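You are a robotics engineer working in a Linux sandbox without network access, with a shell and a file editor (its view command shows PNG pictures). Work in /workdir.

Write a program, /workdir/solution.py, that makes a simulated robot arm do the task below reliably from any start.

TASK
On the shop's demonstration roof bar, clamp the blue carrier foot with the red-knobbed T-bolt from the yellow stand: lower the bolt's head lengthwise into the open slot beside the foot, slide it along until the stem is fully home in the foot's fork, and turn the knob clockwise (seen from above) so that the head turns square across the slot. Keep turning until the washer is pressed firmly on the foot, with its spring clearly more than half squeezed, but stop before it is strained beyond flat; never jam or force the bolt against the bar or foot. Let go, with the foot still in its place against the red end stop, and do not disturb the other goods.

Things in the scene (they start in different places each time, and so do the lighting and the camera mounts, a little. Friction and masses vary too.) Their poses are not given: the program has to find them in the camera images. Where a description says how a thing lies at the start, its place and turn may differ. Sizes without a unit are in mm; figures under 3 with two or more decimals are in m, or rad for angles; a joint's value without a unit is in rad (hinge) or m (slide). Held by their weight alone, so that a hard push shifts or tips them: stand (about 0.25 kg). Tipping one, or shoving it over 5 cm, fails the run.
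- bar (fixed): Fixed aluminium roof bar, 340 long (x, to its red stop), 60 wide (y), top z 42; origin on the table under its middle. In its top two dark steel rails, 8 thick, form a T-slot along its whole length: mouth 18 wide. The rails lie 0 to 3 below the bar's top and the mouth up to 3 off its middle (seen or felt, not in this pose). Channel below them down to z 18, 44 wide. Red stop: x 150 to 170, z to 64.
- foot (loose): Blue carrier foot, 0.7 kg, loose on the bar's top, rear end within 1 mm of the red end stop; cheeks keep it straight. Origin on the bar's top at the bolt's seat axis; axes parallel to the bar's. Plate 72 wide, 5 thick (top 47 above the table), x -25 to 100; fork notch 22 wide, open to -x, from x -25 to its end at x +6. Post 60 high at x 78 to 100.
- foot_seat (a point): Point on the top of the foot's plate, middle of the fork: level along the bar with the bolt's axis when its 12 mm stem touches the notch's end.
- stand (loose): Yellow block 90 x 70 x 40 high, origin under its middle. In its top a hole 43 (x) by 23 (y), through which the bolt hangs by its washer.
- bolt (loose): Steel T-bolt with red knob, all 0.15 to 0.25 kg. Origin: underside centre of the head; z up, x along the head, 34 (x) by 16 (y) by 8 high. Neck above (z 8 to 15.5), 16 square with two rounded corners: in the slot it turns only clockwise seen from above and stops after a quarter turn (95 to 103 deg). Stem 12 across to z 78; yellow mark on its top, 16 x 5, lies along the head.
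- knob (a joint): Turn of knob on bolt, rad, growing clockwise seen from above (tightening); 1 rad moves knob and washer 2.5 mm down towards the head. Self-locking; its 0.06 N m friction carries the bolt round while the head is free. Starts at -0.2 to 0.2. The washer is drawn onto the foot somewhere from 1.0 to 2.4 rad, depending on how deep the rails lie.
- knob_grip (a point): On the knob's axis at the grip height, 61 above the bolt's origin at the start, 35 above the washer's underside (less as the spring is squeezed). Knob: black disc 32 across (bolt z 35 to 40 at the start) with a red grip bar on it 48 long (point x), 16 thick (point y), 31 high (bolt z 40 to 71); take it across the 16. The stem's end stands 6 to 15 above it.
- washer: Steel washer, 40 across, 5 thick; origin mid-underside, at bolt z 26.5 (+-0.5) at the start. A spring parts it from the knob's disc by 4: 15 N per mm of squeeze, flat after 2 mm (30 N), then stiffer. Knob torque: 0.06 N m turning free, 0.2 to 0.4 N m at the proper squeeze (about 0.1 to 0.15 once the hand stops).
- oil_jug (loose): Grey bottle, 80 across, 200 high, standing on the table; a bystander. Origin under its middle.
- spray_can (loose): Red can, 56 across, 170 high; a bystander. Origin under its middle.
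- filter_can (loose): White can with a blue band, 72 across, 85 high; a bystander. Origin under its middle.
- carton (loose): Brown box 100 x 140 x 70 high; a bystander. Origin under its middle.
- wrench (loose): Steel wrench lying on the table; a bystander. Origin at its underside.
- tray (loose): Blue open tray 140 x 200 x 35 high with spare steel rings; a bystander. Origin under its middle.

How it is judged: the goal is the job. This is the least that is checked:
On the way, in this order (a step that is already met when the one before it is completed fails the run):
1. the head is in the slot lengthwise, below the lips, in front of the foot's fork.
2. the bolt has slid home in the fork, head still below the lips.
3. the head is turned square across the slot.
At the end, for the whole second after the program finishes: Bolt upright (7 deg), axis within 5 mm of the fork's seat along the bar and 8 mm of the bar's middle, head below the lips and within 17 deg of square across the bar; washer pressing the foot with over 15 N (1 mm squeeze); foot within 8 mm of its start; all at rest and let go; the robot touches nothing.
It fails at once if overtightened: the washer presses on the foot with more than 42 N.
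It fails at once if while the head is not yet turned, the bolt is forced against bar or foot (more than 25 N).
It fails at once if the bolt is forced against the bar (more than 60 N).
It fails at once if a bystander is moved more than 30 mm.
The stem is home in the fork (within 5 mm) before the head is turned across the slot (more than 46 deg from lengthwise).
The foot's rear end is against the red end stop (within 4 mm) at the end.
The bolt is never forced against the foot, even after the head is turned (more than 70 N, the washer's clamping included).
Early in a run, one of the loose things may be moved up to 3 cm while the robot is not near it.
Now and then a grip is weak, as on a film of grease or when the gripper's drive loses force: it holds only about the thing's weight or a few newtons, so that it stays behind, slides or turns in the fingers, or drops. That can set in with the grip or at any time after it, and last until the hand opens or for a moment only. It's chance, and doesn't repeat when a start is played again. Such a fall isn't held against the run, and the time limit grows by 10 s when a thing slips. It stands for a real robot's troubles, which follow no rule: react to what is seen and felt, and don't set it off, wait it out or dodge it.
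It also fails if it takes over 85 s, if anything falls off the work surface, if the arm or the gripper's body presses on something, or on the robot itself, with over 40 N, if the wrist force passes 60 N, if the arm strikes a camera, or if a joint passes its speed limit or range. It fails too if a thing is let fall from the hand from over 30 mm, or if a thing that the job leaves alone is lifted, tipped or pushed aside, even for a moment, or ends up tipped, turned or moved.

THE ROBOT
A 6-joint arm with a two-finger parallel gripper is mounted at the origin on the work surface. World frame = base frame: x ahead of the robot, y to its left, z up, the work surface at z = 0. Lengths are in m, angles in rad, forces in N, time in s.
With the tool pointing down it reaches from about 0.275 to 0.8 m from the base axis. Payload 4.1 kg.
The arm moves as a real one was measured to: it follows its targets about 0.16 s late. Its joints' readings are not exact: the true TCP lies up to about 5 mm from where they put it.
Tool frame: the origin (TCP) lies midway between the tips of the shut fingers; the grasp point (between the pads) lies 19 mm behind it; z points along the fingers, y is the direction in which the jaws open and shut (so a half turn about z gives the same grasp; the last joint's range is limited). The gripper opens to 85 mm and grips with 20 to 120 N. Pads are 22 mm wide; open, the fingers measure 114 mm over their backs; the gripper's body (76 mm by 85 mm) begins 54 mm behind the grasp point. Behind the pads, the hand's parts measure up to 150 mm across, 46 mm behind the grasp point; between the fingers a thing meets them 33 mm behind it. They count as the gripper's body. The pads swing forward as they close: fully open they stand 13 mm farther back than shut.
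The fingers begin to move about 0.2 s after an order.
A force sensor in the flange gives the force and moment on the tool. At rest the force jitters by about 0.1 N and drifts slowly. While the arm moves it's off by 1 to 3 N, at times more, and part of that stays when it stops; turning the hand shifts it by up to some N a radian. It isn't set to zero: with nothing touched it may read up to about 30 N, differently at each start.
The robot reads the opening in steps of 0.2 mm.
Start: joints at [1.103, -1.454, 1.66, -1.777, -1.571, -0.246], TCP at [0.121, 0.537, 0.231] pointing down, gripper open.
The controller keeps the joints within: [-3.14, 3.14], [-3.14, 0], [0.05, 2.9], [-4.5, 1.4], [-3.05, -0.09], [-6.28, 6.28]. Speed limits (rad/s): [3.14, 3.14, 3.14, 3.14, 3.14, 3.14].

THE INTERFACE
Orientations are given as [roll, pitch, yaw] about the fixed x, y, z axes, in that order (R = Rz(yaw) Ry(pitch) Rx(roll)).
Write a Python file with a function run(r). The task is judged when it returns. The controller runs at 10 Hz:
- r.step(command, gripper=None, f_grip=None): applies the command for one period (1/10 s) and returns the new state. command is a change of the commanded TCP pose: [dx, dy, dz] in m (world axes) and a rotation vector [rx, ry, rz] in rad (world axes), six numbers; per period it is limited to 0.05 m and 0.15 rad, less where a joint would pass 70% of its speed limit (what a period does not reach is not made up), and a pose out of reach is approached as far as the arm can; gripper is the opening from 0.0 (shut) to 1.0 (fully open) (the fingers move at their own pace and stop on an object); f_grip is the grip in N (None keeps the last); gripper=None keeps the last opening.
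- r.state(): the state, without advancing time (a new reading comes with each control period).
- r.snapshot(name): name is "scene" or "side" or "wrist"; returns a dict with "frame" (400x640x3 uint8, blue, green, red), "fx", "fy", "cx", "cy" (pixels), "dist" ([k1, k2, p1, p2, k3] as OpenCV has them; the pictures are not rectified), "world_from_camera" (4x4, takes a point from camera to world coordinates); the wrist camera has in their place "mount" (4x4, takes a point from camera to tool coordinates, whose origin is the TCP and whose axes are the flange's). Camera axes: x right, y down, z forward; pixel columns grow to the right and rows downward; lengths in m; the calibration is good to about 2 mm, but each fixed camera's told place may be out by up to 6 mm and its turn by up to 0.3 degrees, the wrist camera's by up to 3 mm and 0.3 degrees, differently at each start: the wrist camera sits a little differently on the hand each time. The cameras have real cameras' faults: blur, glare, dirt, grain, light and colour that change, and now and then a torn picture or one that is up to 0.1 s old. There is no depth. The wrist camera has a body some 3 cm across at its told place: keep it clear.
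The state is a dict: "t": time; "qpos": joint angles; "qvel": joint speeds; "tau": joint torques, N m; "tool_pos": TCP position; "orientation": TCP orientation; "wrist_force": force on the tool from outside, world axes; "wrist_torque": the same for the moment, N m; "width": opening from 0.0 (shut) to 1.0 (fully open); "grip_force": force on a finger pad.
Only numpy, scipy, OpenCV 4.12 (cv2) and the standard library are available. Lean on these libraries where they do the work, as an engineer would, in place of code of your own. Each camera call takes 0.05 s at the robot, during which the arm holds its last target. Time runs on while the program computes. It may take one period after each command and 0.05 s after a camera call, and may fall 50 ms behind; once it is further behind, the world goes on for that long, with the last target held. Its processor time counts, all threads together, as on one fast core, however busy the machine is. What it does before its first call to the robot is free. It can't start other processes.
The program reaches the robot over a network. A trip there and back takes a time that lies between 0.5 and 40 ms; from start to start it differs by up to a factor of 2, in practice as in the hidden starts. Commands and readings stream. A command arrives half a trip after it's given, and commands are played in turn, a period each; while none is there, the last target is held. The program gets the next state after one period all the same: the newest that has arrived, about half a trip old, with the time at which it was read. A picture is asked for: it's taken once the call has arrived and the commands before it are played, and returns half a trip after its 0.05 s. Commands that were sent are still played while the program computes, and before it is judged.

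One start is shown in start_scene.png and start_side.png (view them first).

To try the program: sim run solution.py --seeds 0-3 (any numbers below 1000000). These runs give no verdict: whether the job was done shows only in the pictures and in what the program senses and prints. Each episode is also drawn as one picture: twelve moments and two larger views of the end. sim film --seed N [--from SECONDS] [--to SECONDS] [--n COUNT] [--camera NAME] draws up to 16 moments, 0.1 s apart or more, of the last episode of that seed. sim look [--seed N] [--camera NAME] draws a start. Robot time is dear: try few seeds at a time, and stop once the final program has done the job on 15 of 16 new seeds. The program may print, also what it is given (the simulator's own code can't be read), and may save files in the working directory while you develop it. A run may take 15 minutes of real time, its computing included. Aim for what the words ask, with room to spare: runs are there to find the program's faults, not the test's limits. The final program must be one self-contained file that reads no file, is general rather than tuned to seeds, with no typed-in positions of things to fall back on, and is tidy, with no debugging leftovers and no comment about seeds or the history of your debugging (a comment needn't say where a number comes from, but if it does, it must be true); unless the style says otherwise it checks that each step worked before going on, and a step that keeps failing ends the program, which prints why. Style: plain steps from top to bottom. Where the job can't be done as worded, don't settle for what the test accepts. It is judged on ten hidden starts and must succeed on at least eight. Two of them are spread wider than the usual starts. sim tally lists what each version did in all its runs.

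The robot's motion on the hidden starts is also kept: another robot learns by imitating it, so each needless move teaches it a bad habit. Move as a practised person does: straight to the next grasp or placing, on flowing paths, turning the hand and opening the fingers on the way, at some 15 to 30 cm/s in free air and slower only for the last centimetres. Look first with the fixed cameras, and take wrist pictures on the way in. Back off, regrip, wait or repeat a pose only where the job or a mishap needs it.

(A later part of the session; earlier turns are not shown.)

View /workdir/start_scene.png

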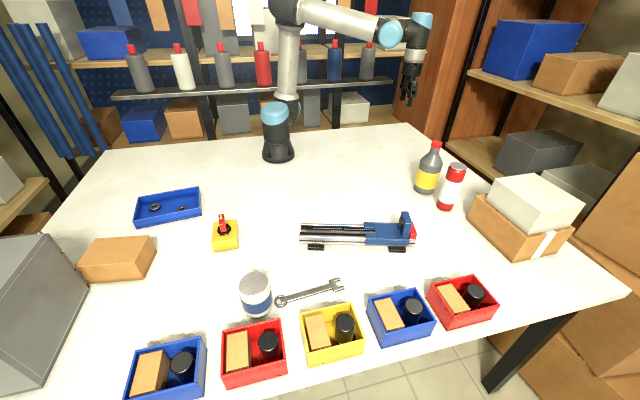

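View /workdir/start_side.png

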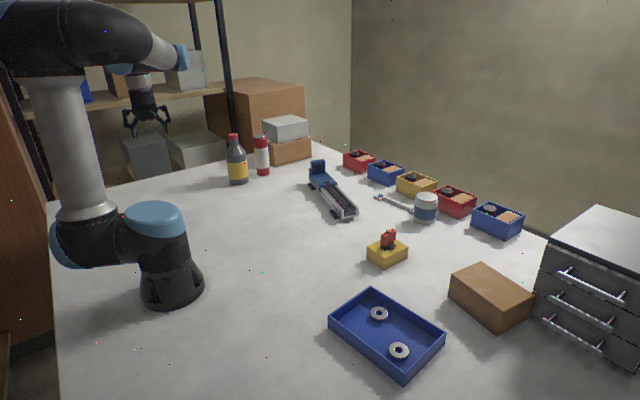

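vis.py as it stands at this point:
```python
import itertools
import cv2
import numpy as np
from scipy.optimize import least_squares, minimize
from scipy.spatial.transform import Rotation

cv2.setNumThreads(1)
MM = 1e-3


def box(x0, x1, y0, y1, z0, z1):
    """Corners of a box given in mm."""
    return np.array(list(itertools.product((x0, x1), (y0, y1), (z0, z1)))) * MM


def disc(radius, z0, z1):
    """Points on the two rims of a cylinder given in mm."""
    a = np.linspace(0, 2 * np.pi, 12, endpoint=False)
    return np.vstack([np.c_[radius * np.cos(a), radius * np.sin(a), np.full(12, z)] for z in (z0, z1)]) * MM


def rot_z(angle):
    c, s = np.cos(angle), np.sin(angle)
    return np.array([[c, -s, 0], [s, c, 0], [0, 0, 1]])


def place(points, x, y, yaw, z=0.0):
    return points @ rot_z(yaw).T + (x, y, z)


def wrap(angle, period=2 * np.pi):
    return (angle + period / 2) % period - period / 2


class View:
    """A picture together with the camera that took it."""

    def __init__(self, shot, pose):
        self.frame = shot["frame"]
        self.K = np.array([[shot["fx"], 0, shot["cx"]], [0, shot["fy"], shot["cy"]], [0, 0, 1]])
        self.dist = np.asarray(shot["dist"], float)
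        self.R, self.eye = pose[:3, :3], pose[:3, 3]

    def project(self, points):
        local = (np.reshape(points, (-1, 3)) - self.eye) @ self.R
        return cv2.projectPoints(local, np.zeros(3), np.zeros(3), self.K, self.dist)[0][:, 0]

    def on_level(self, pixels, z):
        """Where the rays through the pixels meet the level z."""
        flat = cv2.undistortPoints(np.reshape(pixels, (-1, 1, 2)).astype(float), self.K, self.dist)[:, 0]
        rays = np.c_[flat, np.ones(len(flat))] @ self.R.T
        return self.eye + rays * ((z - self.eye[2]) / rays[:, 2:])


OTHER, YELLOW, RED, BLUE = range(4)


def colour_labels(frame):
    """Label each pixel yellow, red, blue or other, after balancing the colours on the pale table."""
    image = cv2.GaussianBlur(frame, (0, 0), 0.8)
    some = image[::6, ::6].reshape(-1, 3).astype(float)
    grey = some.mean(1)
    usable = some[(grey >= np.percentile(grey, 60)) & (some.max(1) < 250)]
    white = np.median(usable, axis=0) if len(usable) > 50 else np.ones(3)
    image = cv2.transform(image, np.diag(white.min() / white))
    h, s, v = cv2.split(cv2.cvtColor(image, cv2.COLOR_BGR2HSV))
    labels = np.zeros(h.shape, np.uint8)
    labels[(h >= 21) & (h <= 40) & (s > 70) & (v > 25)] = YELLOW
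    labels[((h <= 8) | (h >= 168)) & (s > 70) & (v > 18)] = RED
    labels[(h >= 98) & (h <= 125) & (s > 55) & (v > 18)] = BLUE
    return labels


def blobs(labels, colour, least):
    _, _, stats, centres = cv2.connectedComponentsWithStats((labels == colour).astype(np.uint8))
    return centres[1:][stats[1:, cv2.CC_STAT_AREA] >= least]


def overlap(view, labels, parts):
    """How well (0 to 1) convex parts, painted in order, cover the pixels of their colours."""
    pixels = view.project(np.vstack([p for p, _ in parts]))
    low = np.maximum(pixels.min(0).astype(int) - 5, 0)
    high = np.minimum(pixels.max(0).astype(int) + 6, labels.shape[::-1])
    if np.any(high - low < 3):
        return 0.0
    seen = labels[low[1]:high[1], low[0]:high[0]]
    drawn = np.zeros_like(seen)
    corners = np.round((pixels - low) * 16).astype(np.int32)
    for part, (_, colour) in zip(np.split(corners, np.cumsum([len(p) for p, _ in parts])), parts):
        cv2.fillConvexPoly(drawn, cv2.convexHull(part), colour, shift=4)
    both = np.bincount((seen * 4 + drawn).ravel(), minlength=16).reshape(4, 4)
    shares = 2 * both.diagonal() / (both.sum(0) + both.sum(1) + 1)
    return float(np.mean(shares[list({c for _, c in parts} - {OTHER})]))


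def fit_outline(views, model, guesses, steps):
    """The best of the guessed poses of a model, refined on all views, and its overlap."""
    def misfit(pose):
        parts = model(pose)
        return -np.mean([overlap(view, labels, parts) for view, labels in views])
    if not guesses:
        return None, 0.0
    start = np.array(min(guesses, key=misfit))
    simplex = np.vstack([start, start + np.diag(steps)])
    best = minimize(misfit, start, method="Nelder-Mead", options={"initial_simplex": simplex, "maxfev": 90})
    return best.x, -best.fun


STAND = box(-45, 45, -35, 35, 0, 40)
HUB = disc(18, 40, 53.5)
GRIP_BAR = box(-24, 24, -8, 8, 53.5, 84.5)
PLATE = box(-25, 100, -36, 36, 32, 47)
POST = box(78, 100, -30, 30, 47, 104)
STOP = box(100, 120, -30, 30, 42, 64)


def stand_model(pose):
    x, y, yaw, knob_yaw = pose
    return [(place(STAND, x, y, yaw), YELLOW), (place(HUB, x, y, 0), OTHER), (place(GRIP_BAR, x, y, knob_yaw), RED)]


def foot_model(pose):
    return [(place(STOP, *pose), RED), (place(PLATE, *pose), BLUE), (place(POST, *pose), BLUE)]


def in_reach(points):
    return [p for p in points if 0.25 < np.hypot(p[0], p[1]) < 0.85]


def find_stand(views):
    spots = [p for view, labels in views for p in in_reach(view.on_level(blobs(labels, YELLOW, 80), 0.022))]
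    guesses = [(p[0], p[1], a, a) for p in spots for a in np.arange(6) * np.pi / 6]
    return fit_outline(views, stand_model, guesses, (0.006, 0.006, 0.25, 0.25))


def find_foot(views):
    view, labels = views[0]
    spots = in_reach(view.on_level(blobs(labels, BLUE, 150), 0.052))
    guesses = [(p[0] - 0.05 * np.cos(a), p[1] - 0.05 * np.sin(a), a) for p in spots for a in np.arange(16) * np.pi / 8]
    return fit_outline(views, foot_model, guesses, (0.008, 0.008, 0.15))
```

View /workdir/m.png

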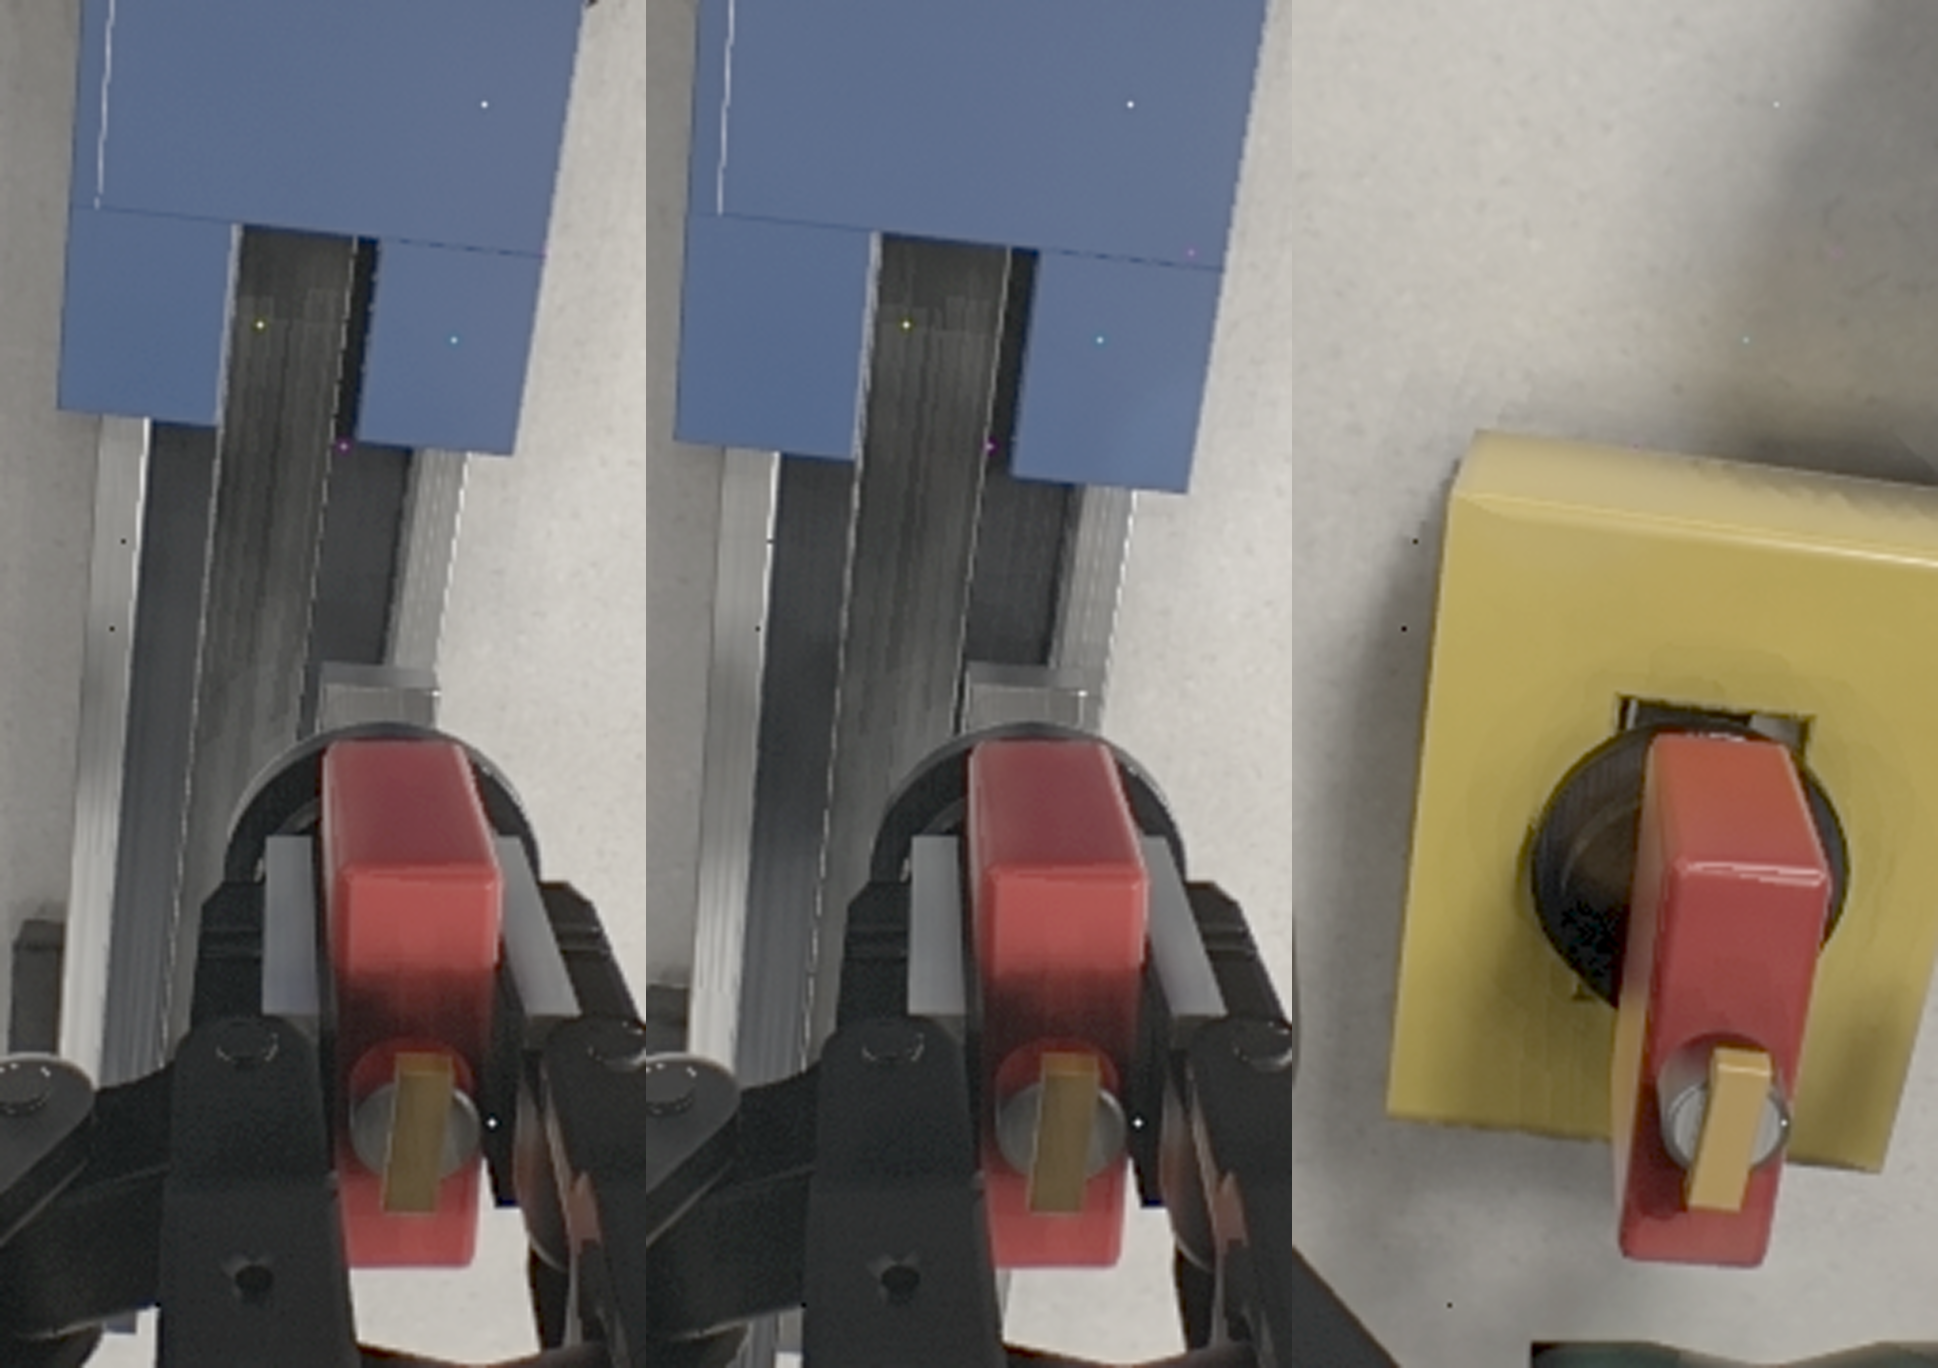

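```bash
cd /workdir; python3 -c "
from vis import *
import pickle,glob
o=[]
for f in sorted(glob.glob('data/cap*')):
    d=pickle.load(open(f,'rb'))['wrist']
    v=View(d,d['mount'])
    im=((d['frame']/255)**.6*255).astype('u1')
    row=[]
    for s,x0 in((-1,180),(1,425)):
        a=cv2.resize(im[240:350,x0:x0+80],None,fx=4,fy=4,interpolation=cv2.INTER_CUBIC)
        for p in v.project(box(-11,11,s*42.5,s*49,-13,-50)): cv2.circle(a,tuple(((p-(x0,240)+.5)*4).astype(int).tolist()),3,(0,255,0),-1)
        row.append(a)
    o.append(np.hstack(row))
cv2.imwrite('m.png',np.vstack([np.hstack(o[i:i+3]) for i in (0,3,6,9)]))"
```

View /workdir/m.png

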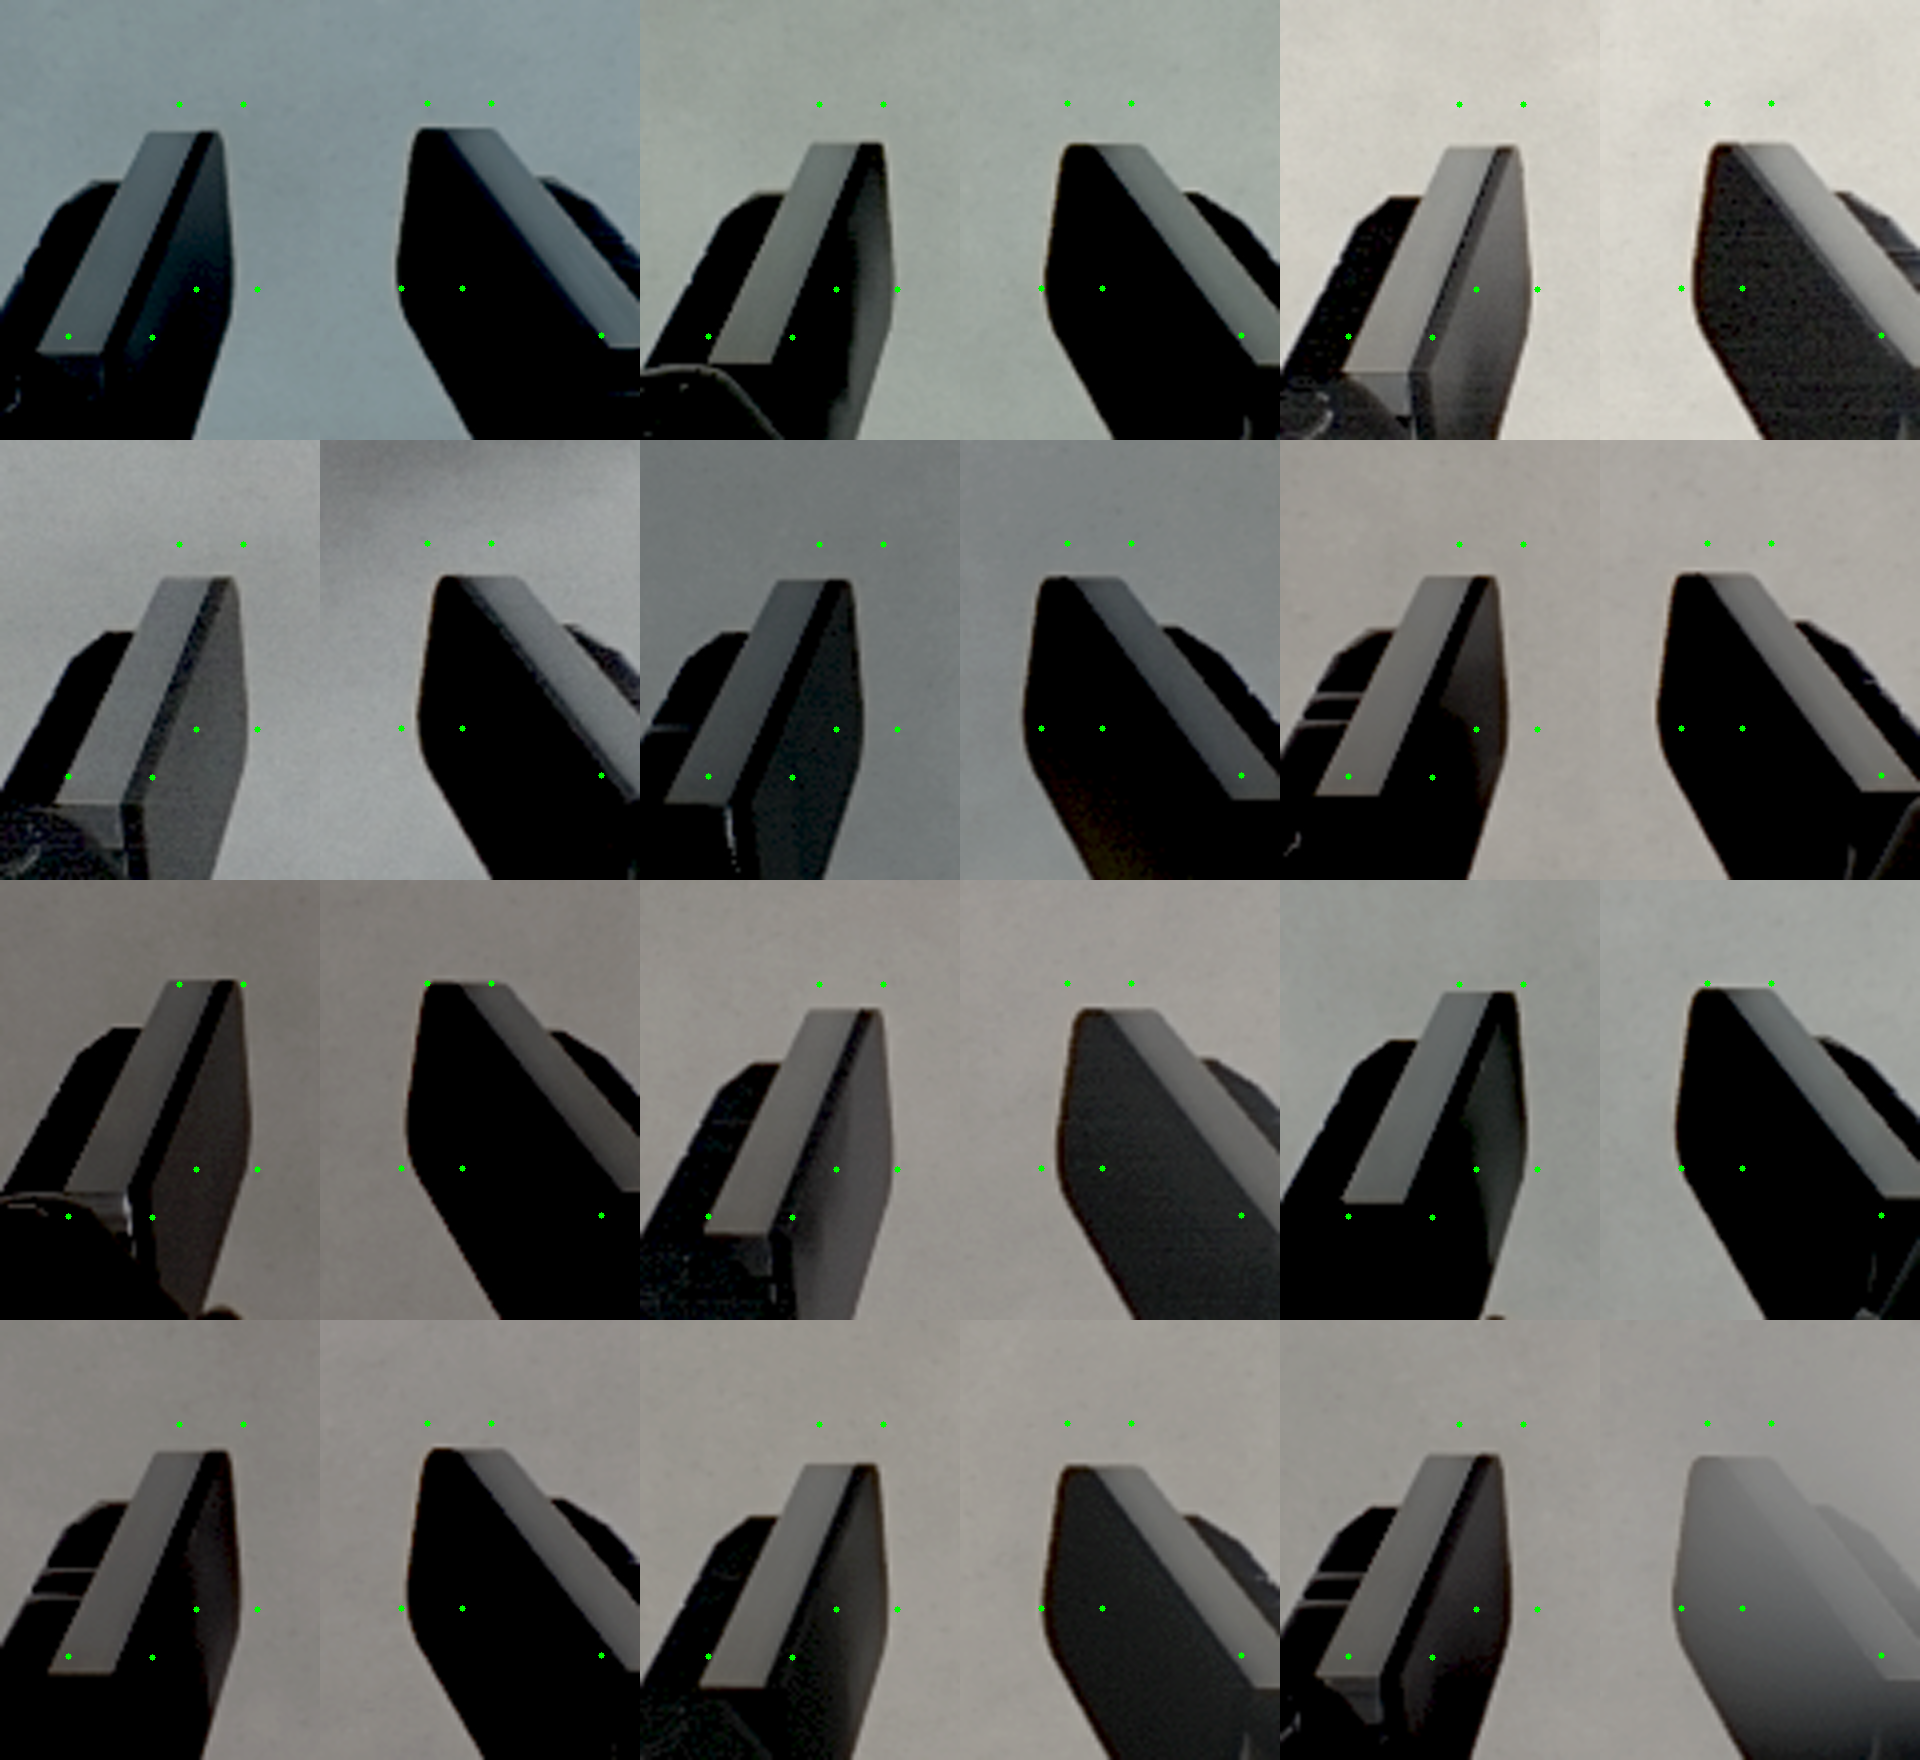

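```bash
cd /workdir; cat > edge.py <<'E'

# Colour contrasts (weights of blue, green, red) that fall when stepping outwards over an edge.
REDNESS, YELLOWNESS, BLUENESS, DARKNESS, ANY = (0, -1, 1), (-1, 1, 0), (1, 0, -1), (-0.4, -0.4, -0.4), (0, 0, 0)


def edge(start, end, inward, contrast, pieces=1):
    """A straight edge (mm) cut into pieces: rows of start, end, a point inside, contrast."""
    cuts = np.linspace(start, end, pieces + 1)
    return np.array([[a * MM, b * MM, ((a + b) / 2 + inward) * MM, contrast] for a, b in zip(cuts, cuts[1:])])


def box_outline(low, high, eye, contrast, rounding=0.0, piece=12.0):
    """The edges that outline a box with rounded corners (mm) for a camera at eye."""
    centre, half = np.add(low, high) / 2, np.subtract(high, low) / 2
    edges = []
    for (i, j, k), sj, sk in itertools.product(((0, 1, 2), (1, 2, 0), (2, 0, 1)), (-1, 1), (-1, 1)):
        along, corner = np.eye(3)[i], sj * np.eye(3)[j] + sk * np.eye(3)[k]
        sight = eye - centre - corner * half
        length = half[i] - rounding - 0.7
        if (sj * sight[j] > 0) != (sk * sight[k] > 0) and length > 1:
            out = np.cross(along, sight)
            out *= np.sign(out @ corner) / np.linalg.norm(out)
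            middle = centre + corner * (half - rounding) + out * rounding
            edges.append(edge(middle - along * length, middle + along * length, -out, contrast,
                              max(1, round(2 * length / piece))))
    return np.vstack(edges)


def moved(edges, R, origin):
    return np.concatenate([edges[:, :3] @ R.T + origin, edges[:, 3:]], axis=1)


def edge_strengths(view, edges, reach):
    """Contrast across each edge at offsets of up to reach pixels, averaged along it."""
    start, end, inside = view.project(edges[:, :3]).reshape(-1, 3, 2).transpose(1, 0, 2)
    normal = (end - start)[:, ::-1] * (1, -1)
    normal *= (np.sign(np.sum(normal * (start - inside), 1)) / np.linalg.norm(normal, axis=1))[:, None]
    offsets = np.arange(-reach - 2, reach + 2.01, 0.5)
    grid = (np.linspace(start, end, 16, axis=1)[:, :, None] + normal[:, None, None] * offsets[:, None]).astype(np.float32)
    samples = cv2.remap(view.image, grid.reshape(-1, len(offsets), 2), None, cv2.INTER_LINEAR,
                        borderMode=cv2.BORDER_REPLICATE).reshape(len(edges), 16, -1, 3)
    fall = -2 * gaussian_filter1d(samples.mean(1), 1.3, axis=1, order=1)[:, 4:-4]
    contrast = edges[:, 3]
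    strength = np.where(contrast.any(1)[:, None], np.einsum("nmc,nc->nm", fall, contrast),
                        np.linalg.norm(fall, axis=2) / 2).clip(0)
    middle = (start + end) / 2
    strength[np.any((middle < 6) | (middle > np.array(view.image.shape[1::-1]) - 6), axis=1)] = 0
    return middle, normal, offsets[4:-4], strength / (strength.max(1, keepdims=True) + 0.7)


def fit_edges(view, model, guess, spread, search):
    """Fit a model's edges to the picture. Returns its parameters and the share of edges that agree.

    spread is how far each parameter may be from the guess; search is how far, in pixels, the whole may lie off.
    """
    guess = params = np.array(guess, float)
    _, normal, offsets, strength = edge_strengths(view, model(params), 1.5 * search)
    shifts = np.stack(np.meshgrid(*[np.arange(-search, search + 1)] * 2), -1).reshape(-1, 2)
    blurred = gaussian_filter1d(strength, 2.5, axis=1)
    shift = shifts[np.argmax(sum(np.interp(shifts @ n, offsets, s) for n, s in zip(normal, blurred)))]
    for reach in (5, 3, 2):
        middle, normal, offsets, strength = edge_strengths(view, model(params), reach + np.ceil(np.hypot(*shift)))
        peak = np.argmax(strength * np.exp(-((offsets - (normal @ shift)[:, None]) / reach) ** 2), axis=1)
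        peak = peak.clip(1, len(offsets) - 2)
        before, weight, after = (strength[np.arange(len(peak)), peak + i] for i in (-1, 0, 1))
        found = offsets[peak] + 0.25 * ((after - before) / np.maximum(2 * weight - before - after, 1e-6)).clip(-2, 2)
        weight = weight * (weight > 0.25)

        def misses(p):
            return np.sum((view.project(model(p)[:, :2].mean(1)) - middle) * normal, 1) - found

        base = misses(params)
        slope = np.column_stack([(misses(params + d) - base) / d.sum() for d in np.diag(spread) * 0.01])
        A = np.vstack([slope * spread * weight[:, None] / 0.3, np.eye(len(guess))])
        b = np.r_[base * weight / 0.3, (params - guess) / spread]
        step = least_squares(lambda d: A @ d + b, np.linalg.lstsq(A, -b, rcond=None)[0], lambda d: A,
                             loss="cauchy", f_scale=0.6 * reach, max_nfev=12).x
        params, shift = params + step * spread, np.zeros(2)
    return params, float(np.mean((np.abs(misses(params)) < 1) & (weight > 0)))
E
python3 - <<'E'
s=open('/workdir/vis.py').read()
s=s.replace("from scipy.optimize","from scipy.ndimage import gaussian_filter1d\nfrom scipy.optimize").replace('''self.frame = shot["frame"]
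''','''self.frame = shot["frame"]
        self.image = self.frame.astype(np.float32)
''')
open('/workdir/vis.py','w').write(s)
E
cat > dbg.py <<'E'
import pickle,glob,time
np.set_printoptions(precision=2,suppress=True,linewidth=200,floatmode='fixed')
def draw(view,edges,x0,y0,w,h,k=4,g=.6):
    im=((view.frame/255)**g*255).astype('u1')
    a=cv2.resize(im[y0:y0+h,x0:x0+w],None,fx=k,fy=k,interpolation=cv2.INTER_CUBIC)
    for p,q in view.project(edges[:,:2]).reshape(-1,2,2):
        cv2.line(a,*[tuple((((z-(x0,y0)+.5)*k-.5)*16).astype(int).tolist()) for z in(p,q)],(0,255,0),1,cv2.LINE_AA,4)
    return a
def mosaic(o,n,name='m.png'):
    o=list(o)
    while len(o)%n:o.append(o[0]*0)
    cv2.imwrite(name,np.vstack([np.hstack(o[i:i+n]) for i in range(0,len(o),n)]))
def toolT(s):
    T=np.eye(4);T[:3,:3]=Rotation.from_euler('xyz',s['orientation']).as_matrix();T[:3,3]=s['tool_pos'];return T
E
cat > t2.py <<'E'
for f in('vis','edge','dbg'): exec(open(f+'.py').read())
def pads(q):
    return np.vstack([e for s in(-1,1) for e in(
    edge((11+q[0],s*43.5,-13),(11+q[0],s*48.5,-13),(-1,0,0),DARKNESS,2),
    edge((8,s*42.5,-13+q[1]),(-7,s*42.5,-13+q[1]),(0,s,0),DARKNESS,2),
    edge((-11,s*(42.5+q[2]),-20),(-11,s*(42.5+q[2]),-44),(0,s,0),DARKNESS,2))])
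o=[];R=[]
for f in sorted(glob.glob('data/cap*')):
    d=pickle.load(open(f,'rb'))['wrist']
    v=View(d,d['mount']);t=time.process_time()
    m=lambda p:moved(pads([0,0,p[3]]),np.eye(3),p[:3])
    p,q=fit_edges(v,m,[-.002,0,0,0],np.array([.004,.004,.004,1]),16)
    print(p[:3]*1e3,p[3].round(2),q,time.process_time()-t);R.append(p)
    o.append(draw(v,m(p),190,250,300,110,2))
print(np.mean(R,0)*[1e3,1e3,1e3,1],np.std(R,0)*[1e3,1e3,1e3,1])
mosaic(o,3)
E
python3 t2.py
```

View /workdir/m.png

```text
[-1.81 -1.76 -1.90] 0.75 0.8333333333333334 0.025284147999999895
[-4.24 -0.01 -0.39] 1.06 1.0 0.016277898999999874
[-4.18  0.54 -0.74] 1.44 0.8333333333333334 0.019051205000000015
[-1.85 -0.07 -3.26] 0.7 0.8333333333333334 0.018791124000000048
[-3.42 -2.64 -0.83] 1.24 0.8333333333333334 0.017407718000000072
[-3.60 -2.87  0.26] 0.67 0.8333333333333334 0.019601916000000053
[ 0.27 -0.16  0.29] 1.01 1.0 0.016798357999999958
[-1.75  0.29 -1.90] 0.87 1.0 0.01739692599999998
[-1.25 -0.92  1.19] 0.71 0.8333333333333334 0.01897853100000013
[-1.65 -0.89 -2.31] 0.73 0.8333333333333334 0.018581921999999862
[-4.05 -0.45 -0.89] 0.98 1.0 0.016102209999999895
[-2.50 -1.93 -1.78] 0.98 1.0 0.016565324000000103
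[-2.50 -0.91 -1.02  0.93] [1.35 1.10 1.21 0.23]
```

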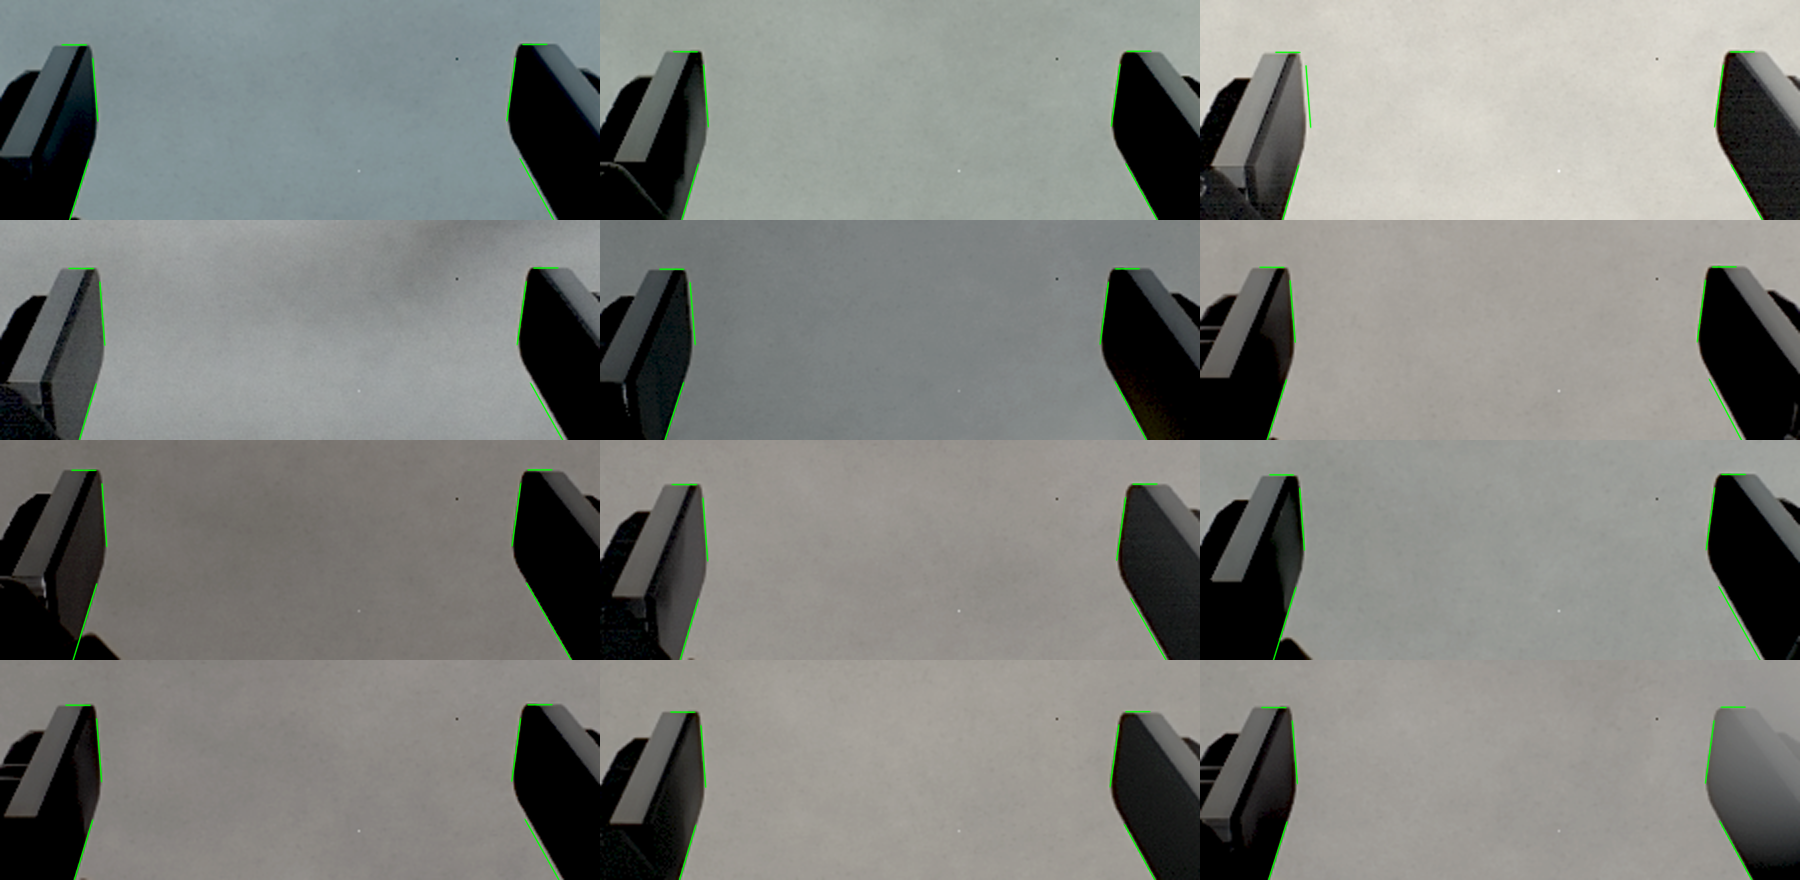

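```bash
cd /workdir; cat > t2.py <<'E'
for f in('vis','edge','dbg'): exec(open(f+'.py').read())
def pads(q):
    return np.vstack([e for s in(-1,1) for e in(
    edge((q[0],s*44,-13),(q[0],s*48.5,-13),(-1,0,0),DARKNESS,2),
    edge((6,s*q[1],-13),(-7,s*q[2],-13),(0,s,0),DARKNESS,2),
    edge((-11,s*q[3],-19),(-11,s*q[4],-39),(0,s,0),DARKNESS,2))])
ds=[pickle.load(open(f,'rb'))['wrist'] for f in sorted(glob.glob('data/cap*'))]
ds=[View(d,d['mount']) for d in ds]
q=np.array([9,42.8,42.8,42.5,42.5])
for it in range(4):
  R=[];Q=[];o=[]
  for v in ds:
    m=lambda p:moved(pads(q),rot_z(p[3]),p[:3])
    p,a=fit_edges(v,m,[0,0,0,0],np.array([.003,.003,.003,.005]),14)
    o.append(draw(v,m(p),190,250,300,110,2));R.append(np.r_[p*1e3,a])
  R=np.array(R);mean=R.mean(0)[:3]*[1e-3,0,1e-3]
  for v,p in zip(ds,R/1e3):
    Q.append(fit_edges(v,lambda q:moved(pads(q),rot_z(p[3]),p[:3]-mean),q,np.ones(5)*2,0)[0])
  q=np.median(Q,0);print(R.mean(0),R.std(0),q,np.std(Q,0))
print(R)
mosaic(o,3)
E
python3 t2.py
cat > t3.py <<'E'
for f in('vis','edge','dbg'): exec(open(f+'.py').read())
log,pics=pickle.load(open('data/run_11825082_159.pkl','rb'))
DOWN=np.diag([1,-1,-1.])
def bolt_edges(eye,held,mz=80):
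    knob=box_outline((-24,-8,40),(24,8,71),eye,REDNESS,1.5)
    if held:
        mid=knob[:,:2].mean(1)/MM
        knob=knob[(mid[:,0]>12)|((mid[:,0]<-12)&(mid[:,2]>65))]
    a=np.radians(np.r_[np.arange(30,61,15),-np.arange(30,61,15)])
    rim=np.vstack([edge(np.array([20*np.cos(b-.08),20*np.sin(b-.08),26.5]),np.array([20*np.cos(b+.08),20*np.sin(b+.08),26.5]),(-np.cos(b),-np.sin(b),0),ANY) for b in a])
    mark=box_outline((-8,-2.5,78),(8,2.5,mz),eye,YELLOWNESS,0.1,5)
    head=np.vstack([edge((17,-7,0),(17,7,0),(-1,0,0),ANY,2),edge((17,-7,8),(17,7,8),(-1,0,0),ANY,2)]+[edge((17,s*8,0.5),(17,s*8,7.5),(0,-s,0),ANY) for s in(-1,1)]+[edge((17,s*8,8),(12,s*8,8),(0,-s,0),ANY) for s in(-1,1)])
    return np.vstack([knob,rim]),np.vstack([mark,head] if held else [mark])
o=[]
for k in range(7,15):
    P=pics[k];T=P['mount'].copy();T[:3]=DOWN@T[:3]
    v=View(P,T)
    kn,bo=bolt_edges(np.array([81,13,187]),True)
    def m(p):
        R=Rotation.from_rotvec([p[3],p[4],0]).as_matrix()
        org=p[:3]-R@[0,0,.055]
        return np.vstack([moved(kn,R@rot_z(p[5]),org),moved(bo,R@rot_z(p[6]),org)])
    t=time.process_time()
    p,q=fit_edges(v,m,[0,0,.0115,0,0,0,-.05],np.array([.003,.003,.003,.01,.02,.01,.15]),10)
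    print(p[:3]*1e3,np.degrees(p[3:]),round(q,2),time.process_time()-t)
    o.append(draw(v,m(p),290,200,100,190,5))
mosaic(o,4,'m2.png')
E
python3 t3.py
```

View /workdir/m2.png

```text
[-0.85 -0.98 -0.41 -0.43  0.94] [1.27 1.09 1.20 2.33 0.07] [ 7.88 42.89 42.89 42.46 42.46] [0.00 0.03 0.03 0.04 0.07]
[-0.02 -0.97  0.02  0.54  1.00] [1.25 1.08 1.25 2.73 0.00] [ 7.87 42.88 42.88 42.46 42.44] [0.01 0.01 0.02 0.02 0.02]
[-0.00 -0.97 -0.01  0.53  1.00] [1.25 1.08 1.25 2.73 0.00] [ 7.87 42.88 42.88 42.46 42.44] [0.01 0.02 0.02 0.02 0.02]
[-0.00 -0.97 -0.01  0.53  1.00] [1.25 1.08 1.25 2.73 0.00] [ 7.87 42.88 42.88 42.46 42.44] [0.01 0.02 0.02 0.02 0.02]
[[ 0.57 -1.74 -0.70 -2.08  1.00]
 [-1.77 -0.07  0.66  3.38  1.00]
 [-0.98  0.02 -0.92 -2.46  1.00]
 [ 0.59 -0.00 -2.07 -0.42  1.00]
 [-0.58 -2.93 -0.36 -1.50  1.00]
 [-1.23 -2.82  1.52 -2.01  1.00]
 [ 2.64 -0.20  1.46  4.52  1.00]
 [ 0.67  0.28 -0.71  2.02  1.00]
 [ 1.11 -0.90  2.42 -2.40  1.00]
 [ 0.80 -0.84 -1.14 -0.87  1.00]
 [-1.67 -0.49  0.25  4.18  1.00]
 [-0.17 -1.95 -0.54  4.01  1.00]]
[-5.97  0.45 11.83] [ 0.42  1.04 -0.56 -5.12] 0.76 0.023224358
[-6.17  0.18 11.60] [ 0.08 -0.50 -0.01 -2.63] 0.86 0.02073345399999993
[-5.78  0.33 12.17] [ 0.10 -0.96 -0.37 -3.95] 0.86 0.020252109999999934
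[-5.28  0.49 12.79] [ 0.14 -0.62 -0.41 -3.34] 0.9 0.02099057900000001
[-6.39  0.17 10.96] [ 0.18 -1.18 -0.42 -2.06] 0.93 0.02046102900000002
[-5.90  0.47 12.09] [ 0.52 -0.41 -0.32 -5.40] 0.79 0.021651576999999866
[-5.86  0.49 12.37] [ 0.49 -0.04 -0.34 -5.67] 0.79 0.020619268999999996
[-6.44  0.25 10.97] [-0.37 -1.45 -0.13 -3.64] 0.79 0.020828270999999843
```

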